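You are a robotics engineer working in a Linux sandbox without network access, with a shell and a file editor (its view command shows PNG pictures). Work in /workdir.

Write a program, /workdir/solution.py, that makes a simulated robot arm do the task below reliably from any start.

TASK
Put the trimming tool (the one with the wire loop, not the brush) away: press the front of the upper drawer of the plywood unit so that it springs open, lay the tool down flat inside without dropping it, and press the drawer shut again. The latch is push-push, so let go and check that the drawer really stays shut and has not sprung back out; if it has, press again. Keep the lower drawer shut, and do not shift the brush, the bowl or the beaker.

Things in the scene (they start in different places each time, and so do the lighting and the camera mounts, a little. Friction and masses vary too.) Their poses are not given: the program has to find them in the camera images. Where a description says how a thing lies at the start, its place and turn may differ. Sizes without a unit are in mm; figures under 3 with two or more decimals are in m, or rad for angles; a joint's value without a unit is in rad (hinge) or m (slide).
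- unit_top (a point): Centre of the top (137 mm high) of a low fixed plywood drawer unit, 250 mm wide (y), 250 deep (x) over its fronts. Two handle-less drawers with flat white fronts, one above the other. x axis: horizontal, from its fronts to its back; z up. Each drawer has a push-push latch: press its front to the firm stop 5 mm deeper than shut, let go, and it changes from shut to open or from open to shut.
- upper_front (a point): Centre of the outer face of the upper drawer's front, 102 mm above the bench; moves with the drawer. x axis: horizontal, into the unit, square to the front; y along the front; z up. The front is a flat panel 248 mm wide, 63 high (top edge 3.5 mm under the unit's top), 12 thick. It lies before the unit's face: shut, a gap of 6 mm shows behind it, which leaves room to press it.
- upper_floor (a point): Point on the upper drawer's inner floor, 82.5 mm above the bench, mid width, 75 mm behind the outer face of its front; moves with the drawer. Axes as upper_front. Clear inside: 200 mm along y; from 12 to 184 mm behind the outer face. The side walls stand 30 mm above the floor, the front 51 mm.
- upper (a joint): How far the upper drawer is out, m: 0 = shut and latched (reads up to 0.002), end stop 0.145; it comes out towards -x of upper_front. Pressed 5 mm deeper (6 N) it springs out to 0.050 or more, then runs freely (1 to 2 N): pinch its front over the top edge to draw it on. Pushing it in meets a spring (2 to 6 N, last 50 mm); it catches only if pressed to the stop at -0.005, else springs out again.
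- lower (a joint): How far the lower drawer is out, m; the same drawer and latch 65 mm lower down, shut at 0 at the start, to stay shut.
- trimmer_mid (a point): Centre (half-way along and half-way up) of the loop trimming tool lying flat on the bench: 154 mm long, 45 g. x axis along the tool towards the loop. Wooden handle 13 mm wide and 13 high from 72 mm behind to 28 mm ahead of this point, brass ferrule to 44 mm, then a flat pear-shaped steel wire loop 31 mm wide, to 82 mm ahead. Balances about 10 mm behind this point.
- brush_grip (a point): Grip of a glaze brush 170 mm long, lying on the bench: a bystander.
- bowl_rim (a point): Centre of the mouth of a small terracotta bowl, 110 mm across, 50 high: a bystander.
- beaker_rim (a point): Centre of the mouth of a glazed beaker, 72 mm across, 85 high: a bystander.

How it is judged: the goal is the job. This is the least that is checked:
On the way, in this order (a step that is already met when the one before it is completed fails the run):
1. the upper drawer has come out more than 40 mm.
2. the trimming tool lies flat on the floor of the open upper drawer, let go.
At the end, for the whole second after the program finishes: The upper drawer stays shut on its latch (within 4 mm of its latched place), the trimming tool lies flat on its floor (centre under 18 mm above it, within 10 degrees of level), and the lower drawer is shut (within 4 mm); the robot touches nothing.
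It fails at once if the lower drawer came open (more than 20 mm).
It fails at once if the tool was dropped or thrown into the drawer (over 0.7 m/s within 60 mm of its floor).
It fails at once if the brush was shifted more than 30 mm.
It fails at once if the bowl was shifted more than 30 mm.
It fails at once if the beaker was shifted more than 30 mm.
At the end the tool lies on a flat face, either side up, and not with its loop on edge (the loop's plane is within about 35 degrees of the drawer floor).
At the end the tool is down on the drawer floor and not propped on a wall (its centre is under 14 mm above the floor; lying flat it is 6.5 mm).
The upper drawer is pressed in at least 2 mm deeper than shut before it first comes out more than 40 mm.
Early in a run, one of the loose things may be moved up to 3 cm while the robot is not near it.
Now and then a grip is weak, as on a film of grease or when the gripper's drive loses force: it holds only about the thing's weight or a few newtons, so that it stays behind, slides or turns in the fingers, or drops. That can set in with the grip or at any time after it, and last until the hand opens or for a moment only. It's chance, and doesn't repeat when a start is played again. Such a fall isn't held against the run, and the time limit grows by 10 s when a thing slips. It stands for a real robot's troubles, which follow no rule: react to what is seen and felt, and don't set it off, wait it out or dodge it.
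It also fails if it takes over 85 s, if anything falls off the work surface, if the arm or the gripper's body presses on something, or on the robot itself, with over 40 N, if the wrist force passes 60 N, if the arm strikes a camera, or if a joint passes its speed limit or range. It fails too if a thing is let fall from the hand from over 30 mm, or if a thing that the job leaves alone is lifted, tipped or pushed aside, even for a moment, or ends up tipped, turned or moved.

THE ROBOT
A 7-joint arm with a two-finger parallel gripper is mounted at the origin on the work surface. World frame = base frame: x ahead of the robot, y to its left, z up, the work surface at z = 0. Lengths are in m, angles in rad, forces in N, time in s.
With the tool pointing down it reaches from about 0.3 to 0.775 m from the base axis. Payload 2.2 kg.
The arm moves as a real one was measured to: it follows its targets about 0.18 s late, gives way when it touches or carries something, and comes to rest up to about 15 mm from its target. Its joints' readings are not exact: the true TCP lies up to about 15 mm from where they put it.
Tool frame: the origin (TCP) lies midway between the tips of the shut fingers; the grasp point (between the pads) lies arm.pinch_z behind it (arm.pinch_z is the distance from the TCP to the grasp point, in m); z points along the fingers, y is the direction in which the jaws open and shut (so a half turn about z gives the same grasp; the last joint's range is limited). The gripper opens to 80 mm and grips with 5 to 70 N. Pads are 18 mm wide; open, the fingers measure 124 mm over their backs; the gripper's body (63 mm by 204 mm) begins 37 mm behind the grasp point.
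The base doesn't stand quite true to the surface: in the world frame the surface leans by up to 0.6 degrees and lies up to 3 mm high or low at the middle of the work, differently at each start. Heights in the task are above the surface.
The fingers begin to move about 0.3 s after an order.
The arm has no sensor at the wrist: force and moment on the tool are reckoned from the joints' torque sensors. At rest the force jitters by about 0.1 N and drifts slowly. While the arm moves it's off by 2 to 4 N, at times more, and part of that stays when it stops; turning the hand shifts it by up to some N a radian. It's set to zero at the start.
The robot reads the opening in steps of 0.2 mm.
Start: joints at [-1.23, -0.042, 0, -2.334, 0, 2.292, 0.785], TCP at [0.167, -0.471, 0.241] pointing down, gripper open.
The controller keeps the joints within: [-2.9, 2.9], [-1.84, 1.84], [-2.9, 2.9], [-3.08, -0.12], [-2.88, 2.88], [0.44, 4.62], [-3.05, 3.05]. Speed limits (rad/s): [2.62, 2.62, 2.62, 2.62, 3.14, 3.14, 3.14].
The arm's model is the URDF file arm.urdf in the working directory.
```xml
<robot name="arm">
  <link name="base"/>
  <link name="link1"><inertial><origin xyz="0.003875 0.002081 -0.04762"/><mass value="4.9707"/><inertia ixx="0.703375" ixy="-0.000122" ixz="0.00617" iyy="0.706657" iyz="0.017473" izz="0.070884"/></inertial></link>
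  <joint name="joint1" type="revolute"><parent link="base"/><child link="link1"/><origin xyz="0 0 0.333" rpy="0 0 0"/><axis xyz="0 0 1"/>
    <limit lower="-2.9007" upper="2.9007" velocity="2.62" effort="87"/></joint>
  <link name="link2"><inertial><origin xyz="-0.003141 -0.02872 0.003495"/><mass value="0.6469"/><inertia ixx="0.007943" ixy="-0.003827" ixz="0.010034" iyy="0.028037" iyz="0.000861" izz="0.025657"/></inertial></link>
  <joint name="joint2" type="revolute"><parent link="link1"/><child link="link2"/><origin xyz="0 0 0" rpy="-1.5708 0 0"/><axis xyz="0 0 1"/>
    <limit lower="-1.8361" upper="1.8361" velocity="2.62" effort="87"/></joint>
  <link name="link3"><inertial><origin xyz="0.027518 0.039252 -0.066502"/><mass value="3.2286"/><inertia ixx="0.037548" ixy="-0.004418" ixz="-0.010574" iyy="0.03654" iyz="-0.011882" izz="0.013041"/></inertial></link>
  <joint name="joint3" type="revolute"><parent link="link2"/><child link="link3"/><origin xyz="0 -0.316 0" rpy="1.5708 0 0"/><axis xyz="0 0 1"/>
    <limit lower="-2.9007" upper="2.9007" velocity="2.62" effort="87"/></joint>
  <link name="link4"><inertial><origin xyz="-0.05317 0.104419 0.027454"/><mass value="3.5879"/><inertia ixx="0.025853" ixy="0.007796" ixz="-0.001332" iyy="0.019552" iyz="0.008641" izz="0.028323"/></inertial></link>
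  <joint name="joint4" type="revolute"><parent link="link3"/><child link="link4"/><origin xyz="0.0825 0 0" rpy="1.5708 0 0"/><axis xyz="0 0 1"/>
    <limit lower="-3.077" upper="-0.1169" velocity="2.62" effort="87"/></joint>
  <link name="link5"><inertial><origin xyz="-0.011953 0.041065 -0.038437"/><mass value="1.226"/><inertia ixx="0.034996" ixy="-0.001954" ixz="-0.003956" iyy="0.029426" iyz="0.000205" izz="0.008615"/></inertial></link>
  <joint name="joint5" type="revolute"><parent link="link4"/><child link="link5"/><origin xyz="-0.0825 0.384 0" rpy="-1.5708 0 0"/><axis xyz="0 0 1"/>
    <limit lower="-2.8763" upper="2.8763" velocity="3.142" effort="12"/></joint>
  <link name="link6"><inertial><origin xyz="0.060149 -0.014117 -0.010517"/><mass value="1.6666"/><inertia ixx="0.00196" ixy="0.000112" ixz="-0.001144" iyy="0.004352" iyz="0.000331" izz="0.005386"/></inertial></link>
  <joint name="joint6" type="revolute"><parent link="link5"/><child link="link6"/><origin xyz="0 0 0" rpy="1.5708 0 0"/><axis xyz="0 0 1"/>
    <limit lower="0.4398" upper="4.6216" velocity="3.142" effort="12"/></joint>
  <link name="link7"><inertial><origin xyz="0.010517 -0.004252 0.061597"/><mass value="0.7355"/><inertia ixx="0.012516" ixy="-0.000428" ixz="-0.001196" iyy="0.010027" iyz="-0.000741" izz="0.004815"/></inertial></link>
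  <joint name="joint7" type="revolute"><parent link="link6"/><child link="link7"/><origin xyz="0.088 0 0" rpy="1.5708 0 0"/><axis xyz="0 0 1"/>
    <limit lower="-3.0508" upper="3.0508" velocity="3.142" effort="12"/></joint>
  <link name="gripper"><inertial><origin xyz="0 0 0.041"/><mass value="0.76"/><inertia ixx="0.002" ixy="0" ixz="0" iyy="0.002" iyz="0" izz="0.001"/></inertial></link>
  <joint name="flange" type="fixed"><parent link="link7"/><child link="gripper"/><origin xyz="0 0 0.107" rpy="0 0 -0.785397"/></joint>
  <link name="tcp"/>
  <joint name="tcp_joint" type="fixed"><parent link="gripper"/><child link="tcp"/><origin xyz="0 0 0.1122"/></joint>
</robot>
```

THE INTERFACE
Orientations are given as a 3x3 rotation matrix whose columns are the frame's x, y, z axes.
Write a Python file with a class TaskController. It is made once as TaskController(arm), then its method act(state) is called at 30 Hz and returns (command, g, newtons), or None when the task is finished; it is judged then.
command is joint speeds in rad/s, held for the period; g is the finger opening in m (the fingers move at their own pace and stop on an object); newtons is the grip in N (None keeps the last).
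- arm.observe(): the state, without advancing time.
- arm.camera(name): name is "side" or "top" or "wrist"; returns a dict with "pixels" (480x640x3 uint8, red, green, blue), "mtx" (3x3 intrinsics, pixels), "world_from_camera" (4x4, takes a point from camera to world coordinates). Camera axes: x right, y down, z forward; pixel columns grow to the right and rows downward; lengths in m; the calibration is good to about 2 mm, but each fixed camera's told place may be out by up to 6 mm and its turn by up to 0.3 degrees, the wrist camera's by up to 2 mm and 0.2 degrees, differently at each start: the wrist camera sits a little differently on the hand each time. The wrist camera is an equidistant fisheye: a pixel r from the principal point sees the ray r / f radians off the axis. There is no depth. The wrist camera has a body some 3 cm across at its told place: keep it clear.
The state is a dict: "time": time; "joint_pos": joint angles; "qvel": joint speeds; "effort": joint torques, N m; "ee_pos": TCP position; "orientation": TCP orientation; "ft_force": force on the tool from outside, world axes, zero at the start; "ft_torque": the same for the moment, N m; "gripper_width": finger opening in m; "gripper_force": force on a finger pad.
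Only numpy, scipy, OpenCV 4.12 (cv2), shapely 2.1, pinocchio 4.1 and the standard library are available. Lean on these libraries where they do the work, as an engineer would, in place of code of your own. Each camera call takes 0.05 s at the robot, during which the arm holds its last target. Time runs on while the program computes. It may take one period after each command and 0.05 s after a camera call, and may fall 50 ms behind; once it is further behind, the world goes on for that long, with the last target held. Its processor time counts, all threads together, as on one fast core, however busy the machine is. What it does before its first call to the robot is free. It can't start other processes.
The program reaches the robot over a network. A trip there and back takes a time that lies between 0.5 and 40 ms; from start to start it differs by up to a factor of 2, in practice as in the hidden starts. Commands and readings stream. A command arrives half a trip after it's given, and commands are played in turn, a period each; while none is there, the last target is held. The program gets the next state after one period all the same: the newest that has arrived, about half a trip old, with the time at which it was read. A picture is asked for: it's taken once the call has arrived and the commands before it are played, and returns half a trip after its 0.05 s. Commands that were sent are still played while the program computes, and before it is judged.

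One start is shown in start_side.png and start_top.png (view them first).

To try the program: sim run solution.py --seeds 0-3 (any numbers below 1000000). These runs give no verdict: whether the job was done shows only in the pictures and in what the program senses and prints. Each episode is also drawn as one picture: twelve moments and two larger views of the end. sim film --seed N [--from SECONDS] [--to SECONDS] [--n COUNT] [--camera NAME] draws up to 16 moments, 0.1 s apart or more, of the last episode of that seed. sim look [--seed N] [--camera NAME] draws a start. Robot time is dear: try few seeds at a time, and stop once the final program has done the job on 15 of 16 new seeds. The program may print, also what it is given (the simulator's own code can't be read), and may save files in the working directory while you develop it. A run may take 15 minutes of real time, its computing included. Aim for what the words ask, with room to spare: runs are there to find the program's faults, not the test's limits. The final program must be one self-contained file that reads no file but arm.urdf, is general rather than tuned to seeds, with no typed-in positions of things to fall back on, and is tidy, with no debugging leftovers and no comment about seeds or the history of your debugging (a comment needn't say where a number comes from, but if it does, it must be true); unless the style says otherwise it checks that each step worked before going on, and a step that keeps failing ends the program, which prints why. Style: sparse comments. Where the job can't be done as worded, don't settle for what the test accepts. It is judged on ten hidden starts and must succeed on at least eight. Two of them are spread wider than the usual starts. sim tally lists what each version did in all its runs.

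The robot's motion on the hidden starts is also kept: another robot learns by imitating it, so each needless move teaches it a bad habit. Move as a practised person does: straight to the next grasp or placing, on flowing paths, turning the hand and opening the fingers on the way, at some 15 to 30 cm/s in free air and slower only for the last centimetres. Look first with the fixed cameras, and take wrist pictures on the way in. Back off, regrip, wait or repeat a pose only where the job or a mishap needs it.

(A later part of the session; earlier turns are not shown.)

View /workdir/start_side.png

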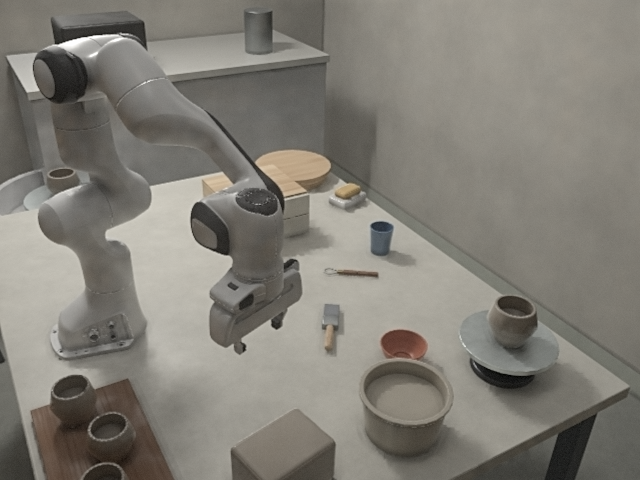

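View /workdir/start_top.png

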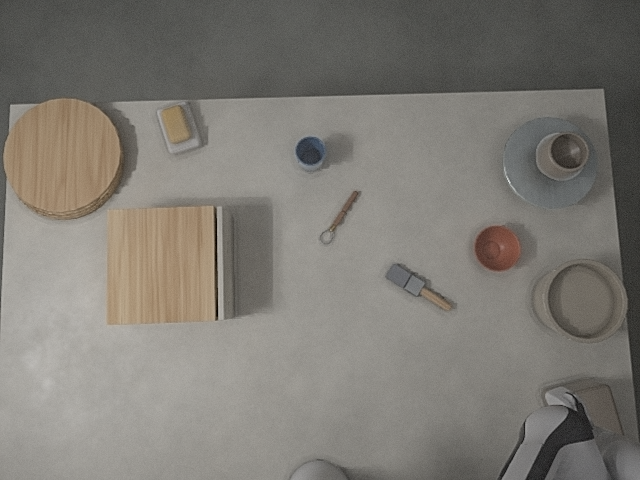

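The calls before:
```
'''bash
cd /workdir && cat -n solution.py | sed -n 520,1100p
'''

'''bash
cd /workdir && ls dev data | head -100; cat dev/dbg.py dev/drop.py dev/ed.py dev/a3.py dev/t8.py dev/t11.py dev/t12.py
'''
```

```text
   520	    def stroke(self, delta, span=None, delay=0.0):
   521	        delta = np.r_[delta, np.zeros(4 - len(delta))]
   522	        self.strokes.append((delta, self.time + delay, span or span_of(delta)))
   523	
   524	    def halt(self, gently=False):
   525	        self.base, self.strokes, self.creep, self.drift = self.pose, [], np.zeros(3), self.rate * gently
   526	
   527	    def kinematics(self, q):
   528	        J = pin.computeFrameJacobian(self.model, self.data, q, self.tcp, pin.LOCAL_WORLD_ALIGNED)
   529	        return pin.updateFramePlacement(self.model, self.data, self.tcp).homogeneous, J
   530	
   531	    def resolve(self, J, twist, q=0.0):
   532	        """The joint step for a twist. The spare freedom draws joints 3 and 5 gently towards zero."""
   533	        pull = -0.04 * (self.WILLING < 1) * q
   534	        A = J * self.WILLING
   535	        return pull + A.T @ np.linalg.solve(A @ J.T + 1e-4 * np.eye(6), twist - J @ pull)
   536	
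   537	    @staticmethod
   538	    def offset(T, p, R):
   539	        return np.r_[T[:3, 3] - p, pin.log3(T[:3, :3] @ R.T)]
   540	
   541	    def advance(self):
   542	        self.time += DT
   543	        self.drift = self.drift + 0.22 * (np.r_[self.creep, 0] - self.drift)
   544	        self.base = self.base + self.drift * DT + sum(d for d, start, span in self.strokes if self.time >= start + span)
   545	        self.strokes = [(d, start, span) for d, start, span in self.strokes if self.time < start + span]
   546	        pose = self.base + sum(d * ease((self.time - start) / span) for d, start, span in self.strokes)
   547	        self.pose, self.rate = pose, (pose - self.pose) / DT
   548	        wanted = hand_frame(pose)
   549	        radius = np.hypot(*pose[:2])
   550	        if radius < 0.3:
   551	            wanted[:2, 3] *= (0.28 + 0.02 * np.exp((radius - 0.3) / 0.02)) / radius
   552	        return wanted
   553	
   554	    def step(self, state):
   555	        wanted = self.advance()
   556	        for _ in range(3):
   557	            T, J = self.kinematics(self.q)
   558	            self.q = self.q + self.resolve(J, self.offset(wanted, T[:3, 3], T[:3, :3]), self.q)
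   559	        before, q = self.smooth
   560	        after = q + 0.4 * (self.q - q)
   561	        self.smooth = q, after
   562	        speed, acceleration = (after - before) / (2 * DT), (after - 2 * q + before) / DT ** 2
   563	        T, J = self.kinematics(q)
   564	        self.past.append((T, J @ speed))
   565	
   566	        # An error along the path that a little more or less delay would explain is not fed back.
   567	        due, twist = self.past[0]
   568	        self.error = self.offset(due, state["ee_pos"], state["orientation"])
   569	        sweep = twist * (0.12 if self.blind else 0.025)
   570	        error = self.error - sweep * np.clip(sweep[:3] @ self.error[:3] / (sweep[:3] @ sweep[:3] + 1e-12), -1, 1)
   571	        error = np.clip(error, -self.ERROR_CAP, self.ERROR_CAP)
   572	        self.blind = max(self.blind - 1, 0)
   573	        if not self.touching:
   574	            self.integral = np.clip(self.integral + 2.0 * DT * error, -3 * self.ERROR_CAP, 3 * self.ERROR_CAP)
   575	        self.trim += 0.5 * (0.7 * error - self.trim)
   576	
   577	        K, D = (joint + J.T @ task @ J for joint, task in (self.STIFFNESS, self.DAMPING))
   578	        M = pin.crba(self.model, self.data, q) + 0.1 * np.eye(7)
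   579	        self.friction += np.clip(abs(speed) / 0.04, 0, 0.4) * (self.FRICTION * np.sign(speed) - self.friction)
   580	        lead = np.linalg.solve(K, M @ acceleration + D @ speed + self.friction)
   581	        target = np.clip(q + lead + self.resolve(J, self.integral + self.trim),
   582	                         self.model.lowerPositionLimit + 0.04, self.model.upperPositionLimit - 0.04)
   583	        limit = 0.75 * self.model.velocityLimit
   584	        command = np.clip((target - self.sent) / DT, -limit, limit)
   585	        self.sent = self.sent + command * DT
   586	        return command
   587	
   588	
   589	# ---------------------------------------------------------------- the job
   590	
   591	class TaskController:
   592	    """`unit_seen`, `tool` and `bystanders` are where the overhead camera puts things.
   593	    `unit` is where the arm's own readings put the unit, which can be two centimetres away."""
   594	
   595	    def __init__(self, arm):
   596	        self.arm, self.servo, self.steps = arm, Servo(), self.job()
   597	        self.opening, self.grip = 0.08, GRIP
   598	        self.out, self.unit_fitted, self.holding = 0.0, False, False
   599	        self.bystanders, self.bench_level = {}, 0.0
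   600	        self.lost, self.on_edge, self.steps_taken = False, False, 0
   601	
   602	    def act(self, state):
   603	        self.state = state
   604	        try:
   605	            next(self.steps)
   606	        except StopIteration:
   607	            return None
   608	        except GiveUp as why:
   609	            print("Stopped:", why)
   610	            return None
   611	        return self.servo.step(state), self.opening, self.grip
   612	
   613	    def job(self):
   614	        self.servo.start(self.state)
   615	        self.first_pose = self.servo.pose
   616	        hand = pin.SE3(self.state["orientation"], self.state["ee_pos"])
   617	        self.mount = hand.inverse().homogeneous @ self.wrist().pose
   618	        self.first_look()
   619	        stowed, mishaps = False, 0
   620	        while not stowed:
   621	            try:
   622	                stowed = yield from (self.recover() if self.lost else self.next_step())
   623	            except Mishap as why:
   624	                mishaps += 1
   625	                if mishaps > 5:
   626	                    raise GiveUp(f"too many mishaps, the last being that {why}")
   627	                print(f"{self.state['time']:.1f} s: {why}; looking again")
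   628	                self.lost, self.holding, self.servo.touching = True, False, False
   629	                self.servo.halt(gently=True)
   630	        yield from self.shut_drawer()
   631	
   632	    def next_step(self):
   633	        """Does whichever step is due. True once the tool lies in the drawer."""
   634	        self.steps_taken += 1
   635	        if self.steps_taken > 14:
   636	            raise GiveUp("the tool cannot be brought into the drawer")
   637	        if self.on_edge and abs(pitch_of(self.tool)) < np.radians(9) and (yield from self.topple()):
   638	            return False
   639	        out, grasp = self.plan()
   640	        if grasp is None or self.on_edge:
   641	            yield from self.shift_tool()
   642	        elif self.out < SPRUNG:
   643	            yield from self.spring_open()
   644	        elif out != self.out:
   645	            yield from self.slide_drawer(out)
   646	        else:
   647	            yield from self.pick(grasp)
   648	            yield from self.stow(grasp)
   649	            return True
   650	        return False
   651	
   652	    # ------------------------------------------------------------ looking
   653	
   654	    def wrist(self):
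   655	        self.servo.blind = 10
   656	        return Picture(self.arm.camera("wrist"), True, self.state["gripper_width"])
   657	
   658	    def first_look(self):
   659	        for _ in range(3):
   660	            top = Picture(self.arm.camera("top"))
   661	            self.unit = self.unit_seen = find_unit(top)
   662	            self.tool = find_trimmer(top, np.array([0.52, -0.1, HALF_THICK]), 0.42)
   663	            self.bystanders.update(find_bystanders(top))
   664	            if self.unit is not None and self.tool is not None:
   665	                self.home = self.tool
   666	                return
   667	        raise GiveUp("the overhead camera does not show both the drawer unit and the trimming tool")
   668	
   669	    def survey(self):
   670	        """Notes from overhead whether anything has been moved."""
   671	        top = Picture(self.arm.camera("top"))
   672	        self.bystanders.update(find_bystanders(top))
   673	        tool = find_trimmer(top, self.tool[:3, 3], 0.13, least=0.93)
   674	        if tool is not None:
   675	            self.tool = tool
   676	
   677	    def drawer_out(self):
   678	        out = measure_drawer(self.wrist(), self.unit)
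   679	        for _ in range(2):
   680	            if out is None:
   681	                yield from self.move(0.025 * UP)
   682	                out = measure_drawer(self.wrist(), self.unit)
   683	        if out is None:
   684	            raise GiveUp("the drawer's front cannot be made out")
   685	        self.out = out
   686	
   687	    @property
   688	    def shift(self):
   689	        return self.unit[:3, 3] - self.unit_seen[:3, 3]
   690	
   691	    def lies_in_drawer(self, tool):
   692	        x, y, z = within(self.unit, tool[:3, 3])
   693	        return (0 < x + self.out < INNER_BACK and abs(y) < INNER_HALF and abs(z - FLOOR - HALF_THICK) < 0.009
   694	                and abs(pitch_of(tool)) < np.radians(9))
   695	
   696	    # ------------------------------------------------------------ choosing
   697	
   698	    def obstacles(self, out, hollow=False):
   699	        shapes = [(box(UNIT_FACE if hollow else -out, -UNIT_HALF, UNIT_BACK, UNIT_HALF), UNIT_TOP)]
   700	        if hollow:
   701	            shapes.append((box(-out, -UNIT_HALF, FRONT_THICK - out, UNIT_HALF), FRONT_TOP))
   702	            shapes += [(box(-out, y * INNER_HALF, UNIT_FACE, y * UNIT_HALF), WALL_TOP) for y in (-1, 1)]
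   703	        return [(placed(shape, self.unit_seen), top) for shape, top in shapes] + list(self.bystanders.values())
   704	
   705	    def travel_limit(self):
   706	        """How far the drawer can come out without nearing the beaker."""
   707	        if "beaker" not in self.bystanders:
   708	            return TRAVEL
   709	        for out in np.arange(TRAVEL, 0.075, -0.002):
   710	            if self.obstacles(out)[0][0].distance(self.bystanders["beaker"][0]) > 0.010:
   711	                return out
   712	        raise GiveUp("the beaker stands so close that the drawer cannot open far enough")
   713	
   714	    def room(self, tool, grasp, obstacles):
   715	        """Sideways room for the hand at a grasp, and for the tool as it is swung and lifted."""
   716	        gaps = [clearance(grasp_pose(tool, grasp), opening_for(grasp.twist), obstacles)]
   717	        lifted = placed(TRIMMER_OUTLINE, swung(tool, grasp))
   718	        gaps.append(lifted.distance(obstacles[0][0]) if tool[2, 3] < UNIT_TOP else 1.0)
   719	        if grasp.twist:
   720	            swept = lifted.union(placed(TRIMMER_OUTLINE, swung(tool, grasp._replace(twist=grasp.twist / 2))))
   721	            gaps += [swept.distance(shape) for shape, top in obstacles[1:] if top > tool[2, 3]]
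   722	        return min(gaps)
   723	
   724	    def plan_grasp(self, tool, out, direct, least=0.009, beat=np.inf, plain=False):
   725	        """The best grasp and its cost. A direct one lets the tool be laid in the drawer without letting go."""
   726	        obstacles = self.obstacles(out, hollow=is_raised(tool))
   727	        best = None
   728	        for awkward, along, twist in GRASP_CHOICES[:1] if plain else GRASP_CHOICES:
   729	            if awkward >= beat:
   730	                break
   731	            insertion = plan_insertion(along, out)
   732	            if direct and (insertion.margin < 0.005 or abs(along - BALANCE) > 0.031):
   733	                continue
   734	            for flip in (1, -1):
   735	                yaw = reachable(yaw_of(tool) + twist + (flip < 0) * np.pi, tool[:3, 3])
   736	                if yaw is None:
   737	                    continue
   738	                grasp = Grasp(along, flip, twist, yaw)
   739	                cost = awkward + 0.12 * abs(yaw - self.servo.goal[YAW])
   740	                if direct:
   741	                    cost += 0.12 * abs(entry_yaw(self.unit, grasp, insertion)[0] - yaw)
   742	                    cost += 200 * max(0.009 - insertion.margin, 0)
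   743	                if cost < beat:
   744	                    room = self.room(tool, grasp, obstacles)
   745	                    cost += 100 * max(0.02 - room, 0)
   746	                    if room > least and cost < beat:
   747	                        best, beat = grasp, cost
   748	        return best, beat
   749	
   750	    def plan(self):
   751	        """How far to have the drawer out, and the grasp. A shorter pull can leave the hand room beside the tool."""
   752	        limit = self.travel_limit()
   753	        best, beat = (limit, None), np.inf
   754	        if abs(pitch_of(self.tool)) > np.radians(6):
   755	            return best
   756	        drawn = self.out > min(limit, SHORT_PULL) - 0.008
   757	        options = {self.out: 0.0} if drawn else {}
   758	        if not is_raised(self.tool):
   759	            for out in np.linspace(limit, min(limit, SHORT_PULL), 3):
   760	                options.setdefault(out, 3 * drawn + 12 * (limit - out))
   761	        for out, extra in options.items():
   762	            grasp, cost = self.plan_grasp(self.tool, out, True, 0.006 if out == self.out else 0.009, beat - extra)
   763	            if grasp is not None:
   764	                best, beat = (out, grasp), cost + extra
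   765	        return best
   766	
   767	    def free_spot(self, near, grasp):
   768	        """The place on the bench nearest to `near` from which the tool can be taken with the drawer open."""
   769	        out = max(self.travel_limit(), self.out)
   770	        obstacles, present = self.obstacles(out), self.obstacles(self.out)
   771	        moves = product(np.arange(0, 0.19, 0.02), np.radians(np.arange(0, 360, 30)), np.radians([0, 30, -30, 60, -60]))
   772	        for length, bearing, turn in sorted(moves, key=lambda m: m[0] + 0.06 * abs(m[2])):
   773	            p = near[:2, 3] + length * np.array([np.cos(bearing), np.sin(bearing)])
   774	            spot = frame([*p, HALF_THICK], yaw_of(near) + turn)
   775	            outline, pose = placed(TRIMMER_OUTLINE, spot), grasp_pose(spot, grasp)
   776	            if (0.36 < np.hypot(*p) < 0.70 and reachable(pose[YAW], pose) is not None
   777	                    and min(outline.distance(shape) for shape, _ in obstacles) > 0.025
   778	                    and clearance(pose, OPENING, present) > 0.025
   779	                    and self.plan_grasp(spot, out, True, 0.025, plain=True)[0] is not None):
   780	                return spot
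   781	        raise GiveUp("there is no free place on the bench to take the tool from")
   782	
   783	    # ------------------------------------------------------------ motions
   784	
   785	    def tick(self):
   786	        yield
   787	        if np.linalg.norm(self.servo.error[:3]) > 0.07 or np.linalg.norm(self.servo.error[3:]) > 0.6:
   788	            raise GiveUp("the arm is not following its path")
   789	        if self.holding and self.state["gripper_width"] < 0.007:
< truncated lines 271-314 >
... speed, force, furthest, rest):
   834	        """Creeps on until something firm pushes back. False if nothing has by `furthest` along `direction`."""
   835	        servo = self.servo
   836	        servo.touching, servo.creep = True, speed * direction
   837	        met, trail = False, deque(maxlen=3)
   838	        while not met and servo.pose[:3] @ direction < furthest:
   839	            yield from self.tick()
   840	            push, behind = (rest - self.state["ft_force"]) @ direction, servo.error[:3] @ direction
   841	            trail.append(self.state["ee_pos"] @ direction)
   842	            stalled = len(trail) == 3 and trail[-1] - trail[0] < 0.5 * speed * DT
   843	            met = stalled and push > force and behind > force / 1200 or push > force + 10
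   844	        servo.halt()
   845	        return met
   846	
   847	    def ease_off(self, direction):
   848	        """Takes the load off a contact without leaving it."""
   849	        self.servo.stroke(direction * ((self.state["ee_pos"] - self.servo.pose[:3]) @ direction + 0.0005), 0.2)
   850	
   851	    def fingers(self, opening):
   852	        """Orders an opening, if not yet ordered, and waits until the fingers get there or rest on something."""
   853	        self.opening = opening
   854	        widths = deque(maxlen=3)
   855	        for _ in range(45):
   856	            yield from self.tick()
   857	            widths.append(self.state["gripper_width"])
   858	            if opening and widths[-1] > 0.018:
   859	                break
   860	            if not opening and len(widths) == 3 and widths[0] < 0.03 and np.ptp(widths) < 0.0005:
   861	                break
   862	        return widths[-1]
   863	
   864	    # ------------------------------------------------------------ the drawer
   865	
   866	    def pinch_yaw(self):
   867	        yaws = [reachable(yaw_of(self.unit) + side * np.pi / 2, self.unit[:3, 3]) for side in (-1, 1)]
   868	        return min((a for a in yaws if a is not None), key=lambda a: abs(a - self.servo.goal[YAW]))
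   869	
   870	    def approach_unit(self):
   871	        servo, yaw = self.servo, self.pinch_yaw()
   872	        view = self.at_unit(-0.04, VIEW_HEIGHT, yaw)
   873	        self.hop(view, view[Z], self.room_here())
   874	        while np.linalg.norm((servo.pose - view)[:3] * [1, 1, 5]) > 0.085 or abs(servo.pose[YAW] - yaw) > 0.15:
   875	            if servo.pose[Z] > 0.06:
   876	                self.opening = 0.0
   877	            yield from self.tick()
   878	        self.opening = 0.0
   879	        for _ in range(3):
   880	            unit = fit_unit(self.wrist(), self.unit)
   881	            if unit is not None:
   882	                break
   883	            yield from self.move(self.at_unit(-0.11, VIEW_HEIGHT + 0.02, yaw) - servo.goal)
   884	        else:
   885	            raise GiveUp("the wrist camera cannot make out the drawer unit")
   886	        self.unit, self.unit_fitted = unit, True
   887	        servo.stroke(self.at_unit(-FINGER - 0.016, PRESS_HEIGHT, self.pinch_yaw()) - servo.goal, max(0.9, servo.left + 0.2))
   888	        yield from self.until_left(0.15)
   889	
   890	    def head_for_front(self, room):
   891	        goal = self.at_unit(-self.out - FINGER - 0.016, PRESS_HEIGHT)
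   892	        if np.linalg.norm(goal - self.servo.goal) > 0.003:
   893	            self.hop(goal, CARRY_HEIGHT + self.shift[Z], room)
   894	
   895	    def go_before_front(self):
   896	        self.head_for_front(self.room_here())
   897	        while self.servo.left > 0.12:
   898	            if self.servo.pose[Z] > 0.06:
   899	                self.opening = 0.0
   900	            yield from self.tick()
   901	
   902	    def press(self):
   903	        """With the fingers shut before the front: pushes it to its firm stop."""
   904	        inward, rest = self.unit[:3, 0], self.state["ft_force"]
   905	        stop = self.at_unit(OVERTRAVEL - FINGER, PRESS_HEIGHT)[:3] @ inward
   906	        if self.out > 0.02:
   907	            self.servo.stroke((self.out - 0.03) * inward, 1.15 * span_of(self.out * inward))
   908	        firm = yield from self.feel(inward, 0.05, 12.0, stop + 0.05, rest)
   909	        deeper = self.state["ee_pos"] @ inward - stop
   910	        if firm and self.out < 0.02 and abs(deeper) < 0.012:
   911	            self.unit = self.unit @ frame([deeper, 0, 0])
   912	
   913	    def let_go(self, back, height):
   914	        """Backs off the front and rises to where the wrist camera shows what the drawer did."""
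   915	        servo = self.servo
   916	        delta = self.at_unit(back, height) - servo.goal
   917	        span = span_of(delta * [1, 1, 0, 0]) + 0.15
   918	        servo.stroke(delta * [1, 1, 0, 0], span)
   919	        servo.stroke(delta[Z] * UP, None, 0.6 * span)
   920	        yield from self.wait(0.6 * span)
   921	        servo.touching = False
   922	
   923	    def spring_open(self):
   924	        for _ in range(3):
   925	            yield from (self.go_before_front() if self.unit_fitted else self.approach_unit())
   926	            yield from self.press()
   927	            yield from self.let_go(-0.068, CARRY_HEIGHT - 0.005)
   928	            yield from self.until_left(0.25)
   929	            self.opening = OPENING
   930	            yield from self.until_left(0)
   931	            self.survey()
   932	            yield from self.drawer_out()
   933	            if self.out > SPRUNG:
   934	                return
   935	        raise GiveUp("the drawer does not spring open")
   936	
   937	    def slide_drawer(self, out):
   938	        servo = self.servo
   939	        self.opening = OPENING
   940	        self.hop(self.at_unit(FRONT_THICK / 2 - self.out, PRESS_HEIGHT, self.pinch_yaw()),
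   941	                 CARRY_HEIGHT - 0.005 + self.shift[Z], self.room_here(), 0.003)
   942	        yield from self.until_left(0.2)
   943	        self.opening = 0.0
   944	        yield from self.wait(0.4)
   945	        servo.touching = True
   946	        pinched = abs((yield from self.fingers(0.0)) - FRONT_THICK) < 0.004
   947	        if pinched:
   948	            yield from self.draw(out)
   949	        self.opening = OPENING
   950	        yield from self.wait(0.25)
   951	        self.survey()
   952	        yield from self.fingers(OPENING)
   953	        servo.touching = False
   954	        if not pinched:
   955	            yield from self.move(self.at_unit(-self.out, CARRY_HEIGHT) - servo.goal)
   956	            yield from self.drawer_out()
   957	
   958	    def draw(self, out):
   959	        """With the front pinched: slides the drawer to `out`, feeling for the end stop if that is where it goes."""
   960	        outward, rest = -self.unit[:3, 0], self.state["ft_force"]
   961	        gap = (self.at_unit(FRONT_THICK / 2 - out, PRESS_HEIGHT)[:3] - self.servo.goal[:3]) @ outward
   962	        if out < TRAVEL - 0.001:
   963	            self.servo.stroke(gap * outward, span_of(gap * outward) + 0.2)
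   964	            yield from self.wait(self.servo.left + 0.25)
   965	            at_stop = False
   966	        else:
   967	            furthest = self.servo.goal[:3] @ outward + gap + 0.025
   968	            self.servo.stroke((gap - 0.024) * outward, span_of(gap * outward))
   969	            at_stop = yield from self.feel(outward, 0.03, 5.0, furthest, rest)
   970	            self.ease_off(outward)
   971	        self.out = FRONT_THICK / 2 - within(self.unit, self.state["ee_pos"])[0]
   972	        if at_stop and abs(self.out - TRAVEL) < 0.008:
   973	            self.unit = self.unit @ frame([TRAVEL - self.out, 0, 0])
   974	            self.out = TRAVEL
   975	
   976	    def push_back(self):
   977	        """Slides the open drawer in as far as its spring, to uncover the bench before it."""
   978	        yield from self.go_before_front()
   979	        self.servo.touching = True
   980	        yield from self.move(self.at_unit(-0.056 - FINGER, PRESS_HEIGHT) - self.servo.goal)
   981	        yield from self.let_go(-0.085, CARRY_HEIGHT)
   982	        yield from self.wait(self.servo.left + 0.15)
   983	        yield from self.drawer_out()
   984	
   985	    def shut_drawer(self):
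   986	        for _ in range(4):
   987	            yield from self.go_before_front()
   988	            yield from self.press()
   989	            yield from self.let_go(-0.032, CARRY_HEIGHT + 0.015)
   990	            yield from self.wait(self.servo.left + 0.3)
   991	            yield from self.drawer_out()
   992	            if self.out < 0.012:
   993	                print(f"{self.state['time']:.1f} s: the tool is put away and the drawer stays shut")
   994	                return
   995	            print(f"{self.state['time']:.1f} s: the drawer has sprung back out; pressing again")
   996	            yield from self.wait(0.3)
   997	            yield from self.drawer_out()
   998	        raise GiveUp("the drawer does not stay shut")
   999	
  1000	    # ------------------------------------------------------------ the tool
  1001	
  1002	    @staticmethod
  1003	    def sight(picture, tool, loose):
  1004	        """Finds the tool in a wrist picture near where it is thought to be."""
  1005	        rough = find_trimmer(picture, tool[:3, 3], 0.12, least=0.6)
  1006	        if rough is None:
  1007	            return None
  1008	        rough = frame(rough[:3, 3], yaw_of(rough), pitch_of(tool) * np.cos(yaw_of(rough) - yaw_of(tool)))
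  1009	        fitted, ends = fit_trimmer(picture, rough, [0.01, 0.01, 0.008, 0.001, 0.15 if loose else 0.003, 0.05], 24 if loose else 14)
  1010	        return fitted if ends else None
  1011	
  1012	    def pick(self, grasp):
  1013	        servo = self.servo
  1014	        tool = frame(self.shift) @ self.tool
  1015	        raised = is_raised(self.tool)
  1016	        obstacles = self.obstacles(self.out, hollow=raised)
  1017	        room = self.room(self.tool, grasp, obstacles)
  1018	        self.opening, self.grip = opening_for(grasp.twist), GRIP
  1019	        self.hop(grasp_pose(tool, grasp) + np.r_[0.115 * UP, 0], CARRY_HEIGHT + self.shift[Z], self.room_here(), 0.02)
  1020	        yield from self.until_left(0.3)
  1021	        tool = self.sight(self.wrist(), tool, raised)
  1022	        if tool is None:
  1023	            raise Mishap("the tool is not where it was seen")
  1024	        pose = grasp_pose(tool, grasp)
  1025	        seen = frame([*tool[:2, 3] - self.shift[:2], self.tool[2, 3]], yaw_of(tool), pitch_of(tool))
  1026	        moved = np.linalg.norm((seen - self.tool)[:2, 3]) > 0.012 or abs(pose[YAW] - grasp.yaw) > 0.1
  1027	        if abs(pose[YAW] - grasp.yaw) > 0.6 or moved and self.room(seen, grasp, obstacles) < 0.003:
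  1028	            raise Mishap("the tool has been moved")
  1029	        servo.stroke((pose - servo.goal) * LEVEL, 0.5)
  1030	        servo.stroke((pose[Z] + 0.02 - servo.goal[Z]) * UP, 0.9, 0.05 if room > 0.03 else 0.3)
  1031	        yield from self.until_left(0.35)
  1032	        closer, ends = fit_trimmer(self.wrist(), tool, [0.003, 0.003, 0.002, 0.001, 0.04 if raised else 0.003, 0.03], 12)
  1033	        tool = closer if ends else tool
  1034	        pose = grasp_pose(tool, grasp)
  1035	        servo.stroke((pose - servo.goal) * LEVEL, 0.4)
  1036	        servo.stroke((pose[Z] - servo.goal[Z]) * UP, 0.7, 0.05)
  1037	        rest = self.state["ft_force"][Z]
  1038	        while servo.left > 0:
  1039	            if self.state["ft_force"][Z] - rest > 6 and servo.error[Z] < -0.005:
  1040	                raise Mishap("the fingers met something on the way down")
  1041	            if servo.left < 0.15:
  1042	                self.opening = 0.0
  1043	            yield from self.tick()
  1044	        yield from self.wait(0.25)
  1045	        servo.touching = True
  1046	        width = yield from self.fingers(0.0)
  1047	        servo.touching = False
  1048	        if not 0.009 < width < 0.017:
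  1049	            raise Mishap("the fingers did not close on the handle")
  1050	        self.holding = True
  1051	        if not raised:
  1052	            self.bench_level = tool[2, 3] - HALF_THICK
  1053	
  1054	    def in_hand(self, grasp):
  1055	        """The fingertips' place in the tool's frame, or None if the tool no longer sits level in the hand."""
  1056	        picture = self.wrist()
  1057	        picture.pose = hand_frame(np.zeros(4)) @ self.mount
  1058	        expected = frame([0, 0, 0], (grasp.flip < 0) * np.pi) @ frame([-grasp.along, 0, HALF_THICK - TIP_GAP])
  1059	        held, ends = fit_trimmer(picture, expected, [0.006, 0.001, 0.0005, 0.001, 0.03, 0.01], 40, swell=0.1)
  1060	        return within(held, np.zeros(3)) if ends and abs(pitch_of(held)) < np.radians(8) else None
  1061	
  1062	    def put_down(self, spot, grasp, low=False):
  1063	        servo = self.servo
  1064	        pose = grasp_pose(spot, grasp)
  1065	        pose[YAW] = reachable(pose[YAW], pose)
  1066	        pose[:3] += [*self.shift[:2], self.bench_level]
  1067	        above = pose + np.r_[0.012 * UP, 0]
  1068	        if low:
  1069	            self.hop(above, pose[Z] + 0.025, clear=pose[Z] + 0.01)
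  1070	        else:
  1071	            self.hop(above, CARRY_HEIGHT + self.shift[Z], self.room_here(), 0.015)
  1072	        while servo.left > 0.5 and not (servo.rate[Z] < 0 and servo.pose[Z] < pose[Z] + 0.11):
  1073	            yield from self.tick()
  1074	        # A light grip lets a tool that hangs askew pivot flat as it touches down.
  1075	        self.grip = 8.0
  1076	        yield from self.until_left(0.1)
  1077	        yield from self.feel(-UP, 0.02, 2.5, 0.03 - pose[Z], self.state["ft_force"])
  1078	        yield from self.release()
  1079	        self.tool = spot
  1080	
  1081	    def release(self):
  1082	        self.ease_off(-UP)
  1083	        self.holding = False
  1084	        yield from self.fingers(OPENING)
  1085	        self.grip, self.servo.touching = GRIP, False
  1086	
  1087	    def shift_tool(self):
  1088	        """Moves a tool that cannot be taken straight into the open drawer to a place where it can."""
  1089	        on_bench = not is_raised(self.tool)
  1090	        grasp, _ = self.plan_grasp(self.tool, self.out, False, 0.004)
  1091	        if grasp is None:
  1092	            if not on_bench or self.out < 0.07:
  1093	                raise GiveUp("there is no room for the hand around the tool")
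  1094	            yield from self.push_back()
  1095	            return
  1096	        start, held = swung(self.tool, grasp), grasp._replace(twist=0.0)
  1097	        spot = self.free_spot(start if on_bench else self.home, held)
  1098	        turn = wrap(yaw_of(spot) - yaw_of(start))
  1099	        way = [frame(start[:3, 3] * (1 - u) + spot[:3, 3] * u, yaw_of(start) + u * turn) for u in np.linspace(0.15, 1, 7)]
  1100	        obstacles, (lowest, highest) = self.obstacles(self.out), yaw_range(spot[:3, 3])
```

```text
data:
e1_480.pkl
e1_562.pkl
e2_49.pkl
e2_57.pkl
g00_1098.pkl
g01_1097.pkl
g02_1356.pkl
g03_1358.pkl
g04_1359.pkl
g05_1360.pkl
g06_1828.pkl
g07_1831.pkl
g08_1834.pkl
g09_1836.pkl
g10_2285.pkl
g11_2303.pkl
g12_2306.pkl
g13_2309.pkl
g14_2761.pkl
g15_2719.pkl
g16_2778.pkl
g17_2781.pkl
g18_3190.pkl
g19_3247.pkl
g20_3250.pkl
g21_3253.pkl
g22_3646.pkl
g23_3719.pkl
g24_10402.pkl
r_402_160.pkl
r_430_148.pkl
r_481_267.pkl
r_482_186.pkl
r_483_186.pkl
r_484_246.pkl
r_493_085.pkl
r_500_203.pkl
r_515_151.pkl
r_523_136.pkl
r_541_190.pkl
r_542_258.pkl
r_548_223.pkl
r_563_139.pkl
r_566_159.pkl
r_634_123.pkl
r_635_060.pkl

dev:
a1.py
a2.py
a3.py
dbg.py
drop.py
drop0.py
drop1.py
drop2.py
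drop3.py
ed.py
exp1.py
exp2.py
exp3.py
grab.py
id.py
id2.py
ik.py
mont.py
mot.py
mot2.py
o0.txt
o1.txt
o2.txt
o3.txt
simarm.py
simarm2.py
t1.py
t10.py
t11.py
t12.py
t2.py
t3.py
t4.py
t5.py
t6.py
t7.py
t8.py
t9.py
vis.py
z.py
exec(open('/workdir/solution.py').read())
import pickle,os,time
np.set_printoptions(precision=1,suppress=True,linewidth=200)
Base=TaskController
CUR=None
def say(*a): print('%.2f'%CUR.state['time'],*a)
def desc(T): return np.r_[T[:3,3]*1e3,np.degrees([yaw_of(T),pitch_of(T)])]
_ft,_md,_fu=fit_trimmer,measure_drawer,fit_unit
def fit_trimmer(p,prior,sp,r,swell=1.):
    T,n=_ft(p,prior,sp,r,swell);say('fit_trimmer',desc(prior),'->',desc(T),n);CUR.fits.append((len(CUR.pics)-1,p.pose,prior,sp,r,T));return T,n
def measure_drawer(p,u):
    e=_md(p,u);say('drawer',e);return e
def fit_unit(p,u):
    T=_fu(p,u);say('unit',desc(u),None if T is None else desc(T));return T
class TaskController(Base):
    def __init__(s,arm):
        global CUR;CUR=s;s.log=[];s.pics=[];s.fits=[];s.slow=[]
        super().__init__(arm)
    def wrist(s):
        p=super().wrist();s.pics.append((s.state['time'],p.rgb,p.K,p.pose,p.opening,getattr(s,'unit',None),s.out));return p
    def survey(s):
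        a=s.tool;B=dict(s.bystanders);super().survey();say('survey',desc(s.tool)-desc(a),{k:round(1e3*B[k][0].centroid.distance(v[0].centroid)) for k,v in s.bystanders.items() if k in B})
    def feel(s,d,sp,f,far,rest):
        m=yield from super().feel(d,sp,f,far,rest);say('feel',m,'at',within(s.unit,s.state['ee_pos'])*1e3,'F',(rest-s.state['ft_force'])@s.unit[:3,:3]);return m
    def pick(s,g):
        say('pick',np.array([g.along*1e3,g.flip,np.degrees(g.twist),np.degrees(g.yaw)]),'room %.0f'%(1e3*s.room(s.tool,g,s.obstacles(s.out,is_raised(s.tool)))),'out %.0f'%(1e3*s.out));yield from super().pick(g);say('gripped',s.state['ee_pos']*1e3,s.state['gripper_width'],s.servo.error[:3]*1e3)
    def hook(s): pass
    def topple(s):
        say("topple");r=yield from super().topple();return r
    def recover(s):
        r=yield from super().recover();say("recovered",r,s.on_edge,np.array([loop_on_edge.dbg[0],*loop_on_edge.dbg[1]])*1e3,within(s.unit_seen,s.tool[:3,3])*1e3);return r
    def act(s,st):
        t=time.process_time()
        try:
            s.state=st;s.hook();r=super().act(st)
        except Exception:
            import traceback;print(traceback.format_exc());r=None
        t=time.process_time()-t
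        if t>.06: s.slow.append((round(st['time'],1),round(t,2)))
        if r is None:
            print('slow',s.slow)
            pickle.dump(dict(log=s.log,pics=s.pics,fits=s.fits,unit=s.unit),open('/workdir/data/r_%03d_%03d.pkl'%tuple(np.round(s.unit_seen[:2,3]*1e3)),'wb'));print('saved r_%03d_%03d'%tuple(np.round(s.unit_seen[:2,3]*1e3)))
        else: s.log.append((st,s.servo.pose.copy(),s.servo.error.copy(),r[0],r[1]))
        return r
exec(open('/workdir/dev/dbg.py').read())
Dbg=TaskController
class TaskController(Dbg):
    done=0;n=0
    def act(s,st):
        r=super().act(st)
        if r is not None and s.holding and not s.done:
            x,y,z=within(s.unit,st['ee_pos'])
            if COND: s.done=1;s.n=7;say('DROP at',np.array([x,y,z])*1e3)
        if s.n and r is not None: s.n-=1;r=(r[0],.02,r[2])
        return r
s=open('/workdir/solution.py').read()
def rep(a,b):
    global s
    assert s.count(a)==1,(s.count(a),a)
    s=s.replace(a,b)
def save(): open('/workdir/solution.py','w').write(s)
exec(open('/workdir/solution.py').read())
import pickle,sys
np.set_printoptions(precision=1,suppress=True,linewidth=200)
d=pickle.load(open('data/%s.pkl'%sys.argv[1],'rb'));U=d['unit']
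for a in sys.argv[2:]:
  t0,t1,k=map(float,a.split(','))
  for i,(st,x,e,v,g) in enumerate(d['log']):
    if t0<=st['time']<=t1 and i%k==0: print('%.2f'%st['time'],within(U,x[:3])*1e3,within(U,st['ee_pos'])*1e3,'e',e[:3]@U[:3,:3]*1e3,(e[3:]*1e3).round(),'F',st['ft_force']@U[:3,:3],'yaw %.0f w %.1f %.1f g %.0f'%(np.degrees(x[3]),st['gripper_width']*1e3,st['gripper_force'],g*1e3))
  print()
ims=[]
for k,(t,rgb,K,pose,op,unit,out) in enumerate(d['pics']):
    if k==0: continue
    im=rgb[:,:,::-1].copy()
    for j,P,prior,sp,r,T in d['fits']:
        if j==k:
            p=Picture(dict(pixels=rgb,mtx=K,world_from_camera=P),True)
            for q in ([BUTT,-.0065,.005],[BUTT,.0065,.005],[NECK,.0065,.005],[NECK,-.0065,.005],[FERRULE,0,.003],[.082,0,0]): cv2.circle(im,tuple(p.project(apply(T,q)).round().astype(int)),2,(0,255,0),-1)
    cv2.putText(im,'%.1f'%t,(5,470),0,.8,(0,255,255),2);ims.append(im)
n=3 if len(ims)<=9 else 4
while len(ims)%n: ims.append(im*0)
M=np.vstack([np.hstack(ims[j:j+n]) for j in range(0,len(ims),n)])
cv2.imwrite('pics/z.png',cv2.resize(M,None,fx=1800/M.shape[1],fy=1800/M.shape[1],interpolation=cv2.INTER_AREA))
exec(open('/workdir/solution.py').read())
import pickle,glob,time
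np.set_printoptions(precision=0,suppress=True,linewidth=200)
G=[pickle.load(open(f,'rb')) for f in sorted(glob.glob('/workdir/data/g*.pkl'))]
D=[g['top'] for g in G[:24]]+[dict(G[9]['top'],pixels=cv2.imread(f)[:,:,::-1].copy()) for f in sorted(glob.glob('looks/*.png'))]
class A:
    def camera(s,n): return s.d
for k,d in enumerate(D):
    a=A();a.d=d;c=TaskController(a);c.servo.start(G[0]['state']);c.first_look();c.servo.base[3]=c.pinch_yaw()
    t=time.time();out,g=c.plan();t=time.time()-t
    if g is None:
        g=c.plan_grasp(c.tool,0,False,.004)[0];sp=c.free_spot(c.tool,g);print(k,k+76,'RELOCATE',g,(sp-c.tool)[:2,3]*1e3,np.degrees(wrap(yaw_of(sp)-yaw_of(c.tool))),round(t,3))
    else:
        r=c.room(c.tool,g,c.obstacles(out));w=plan_insertion(g.along,out)
        if r<.025 or out<.144 or len(c.bystanders)<3 or abs(g.along+.01)>.001: print(k,k+76,len(c.bystanders),'tw %.0f'%np.degrees(g.twist),'out %.0f room %.0f along %.0f flip %d margin %.1f turns %.0f %.0f t %.3f'%(out*1e3,r*1e3,g.along*1e3,g.flip,w.margin*1e3,np.degrees(w.entry_turn),np.degrees(w.turn),t))
exec(open('/workdir/solution.py').read())
import pickle,glob
np.set_printoptions(precision=2,suppress=True,linewidth=200)
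_al=align
def align(*a):
    T,sh=_al(*a);align.sh=sh;align.T=T;return T,sh
def desc(T): return np.r_[T[:3,3]*1e3,np.degrees([pitch_of(T)])]
for n in sorted(glob.glob('data/r_*')):
  d=pickle.load(open(n,'rb'))
  for j,P,prior,sp,r,T in d['fits']:
    t,rgb,K,pose,op,_,_=d['pics'][j];p=Picture(dict(pixels=rgb,mtx=K,world_from_camera=P),True,op)
    if r==40:
        T,e=fit_trimmer(p,prior,sp,r,.1);print(n[7:14],round(t,1),round(op,4),e,desc(prior),desc(align.T),align.sh)
exec(open('/workdir/solution.py').read())
import pickle,glob
np.set_printoptions(precision=2,suppress=True,linewidth=200)
ims=[]
for n in sorted(glob.glob('data/r_*')):
  d=pickle.load(open(n,'rb'))
  for t,rgb,K,pose,op,U,out in d['pics'][1:]:
    if n[7:14]=='402_160' and t>34: continue
    p=Picture(dict(pixels=rgb,mtx=K,world_from_camera=pose),True,op)
    for h in (.012,.1):
        if pose[2,3]<.22: continue
        T=find_trimmer(p,np.r_[pose[:2,3],h],.24,.7)
        if T is not None:
            xs=np.arange(-.09,.09,.001);im=p.plan(T,xs,np.arange(-.02,.02,.001))
            c=im[25:115,17:23].reshape(-1,3).mean(0)
            im=im[:,:,::-1].astype(np.uint8).copy();cv2.putText(im,'%.2f'%((c[0]-c[1])/(c[0]-c[2])),(0,10),0,.4,(0,255,255),1);ims.append(im)
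while len(ims)%40: ims.append(im*0)
cv2.imwrite('pics/z.png',np.vstack([np.hstack(ims[j:j+40]) for j in range(0,len(ims),40)]))
```

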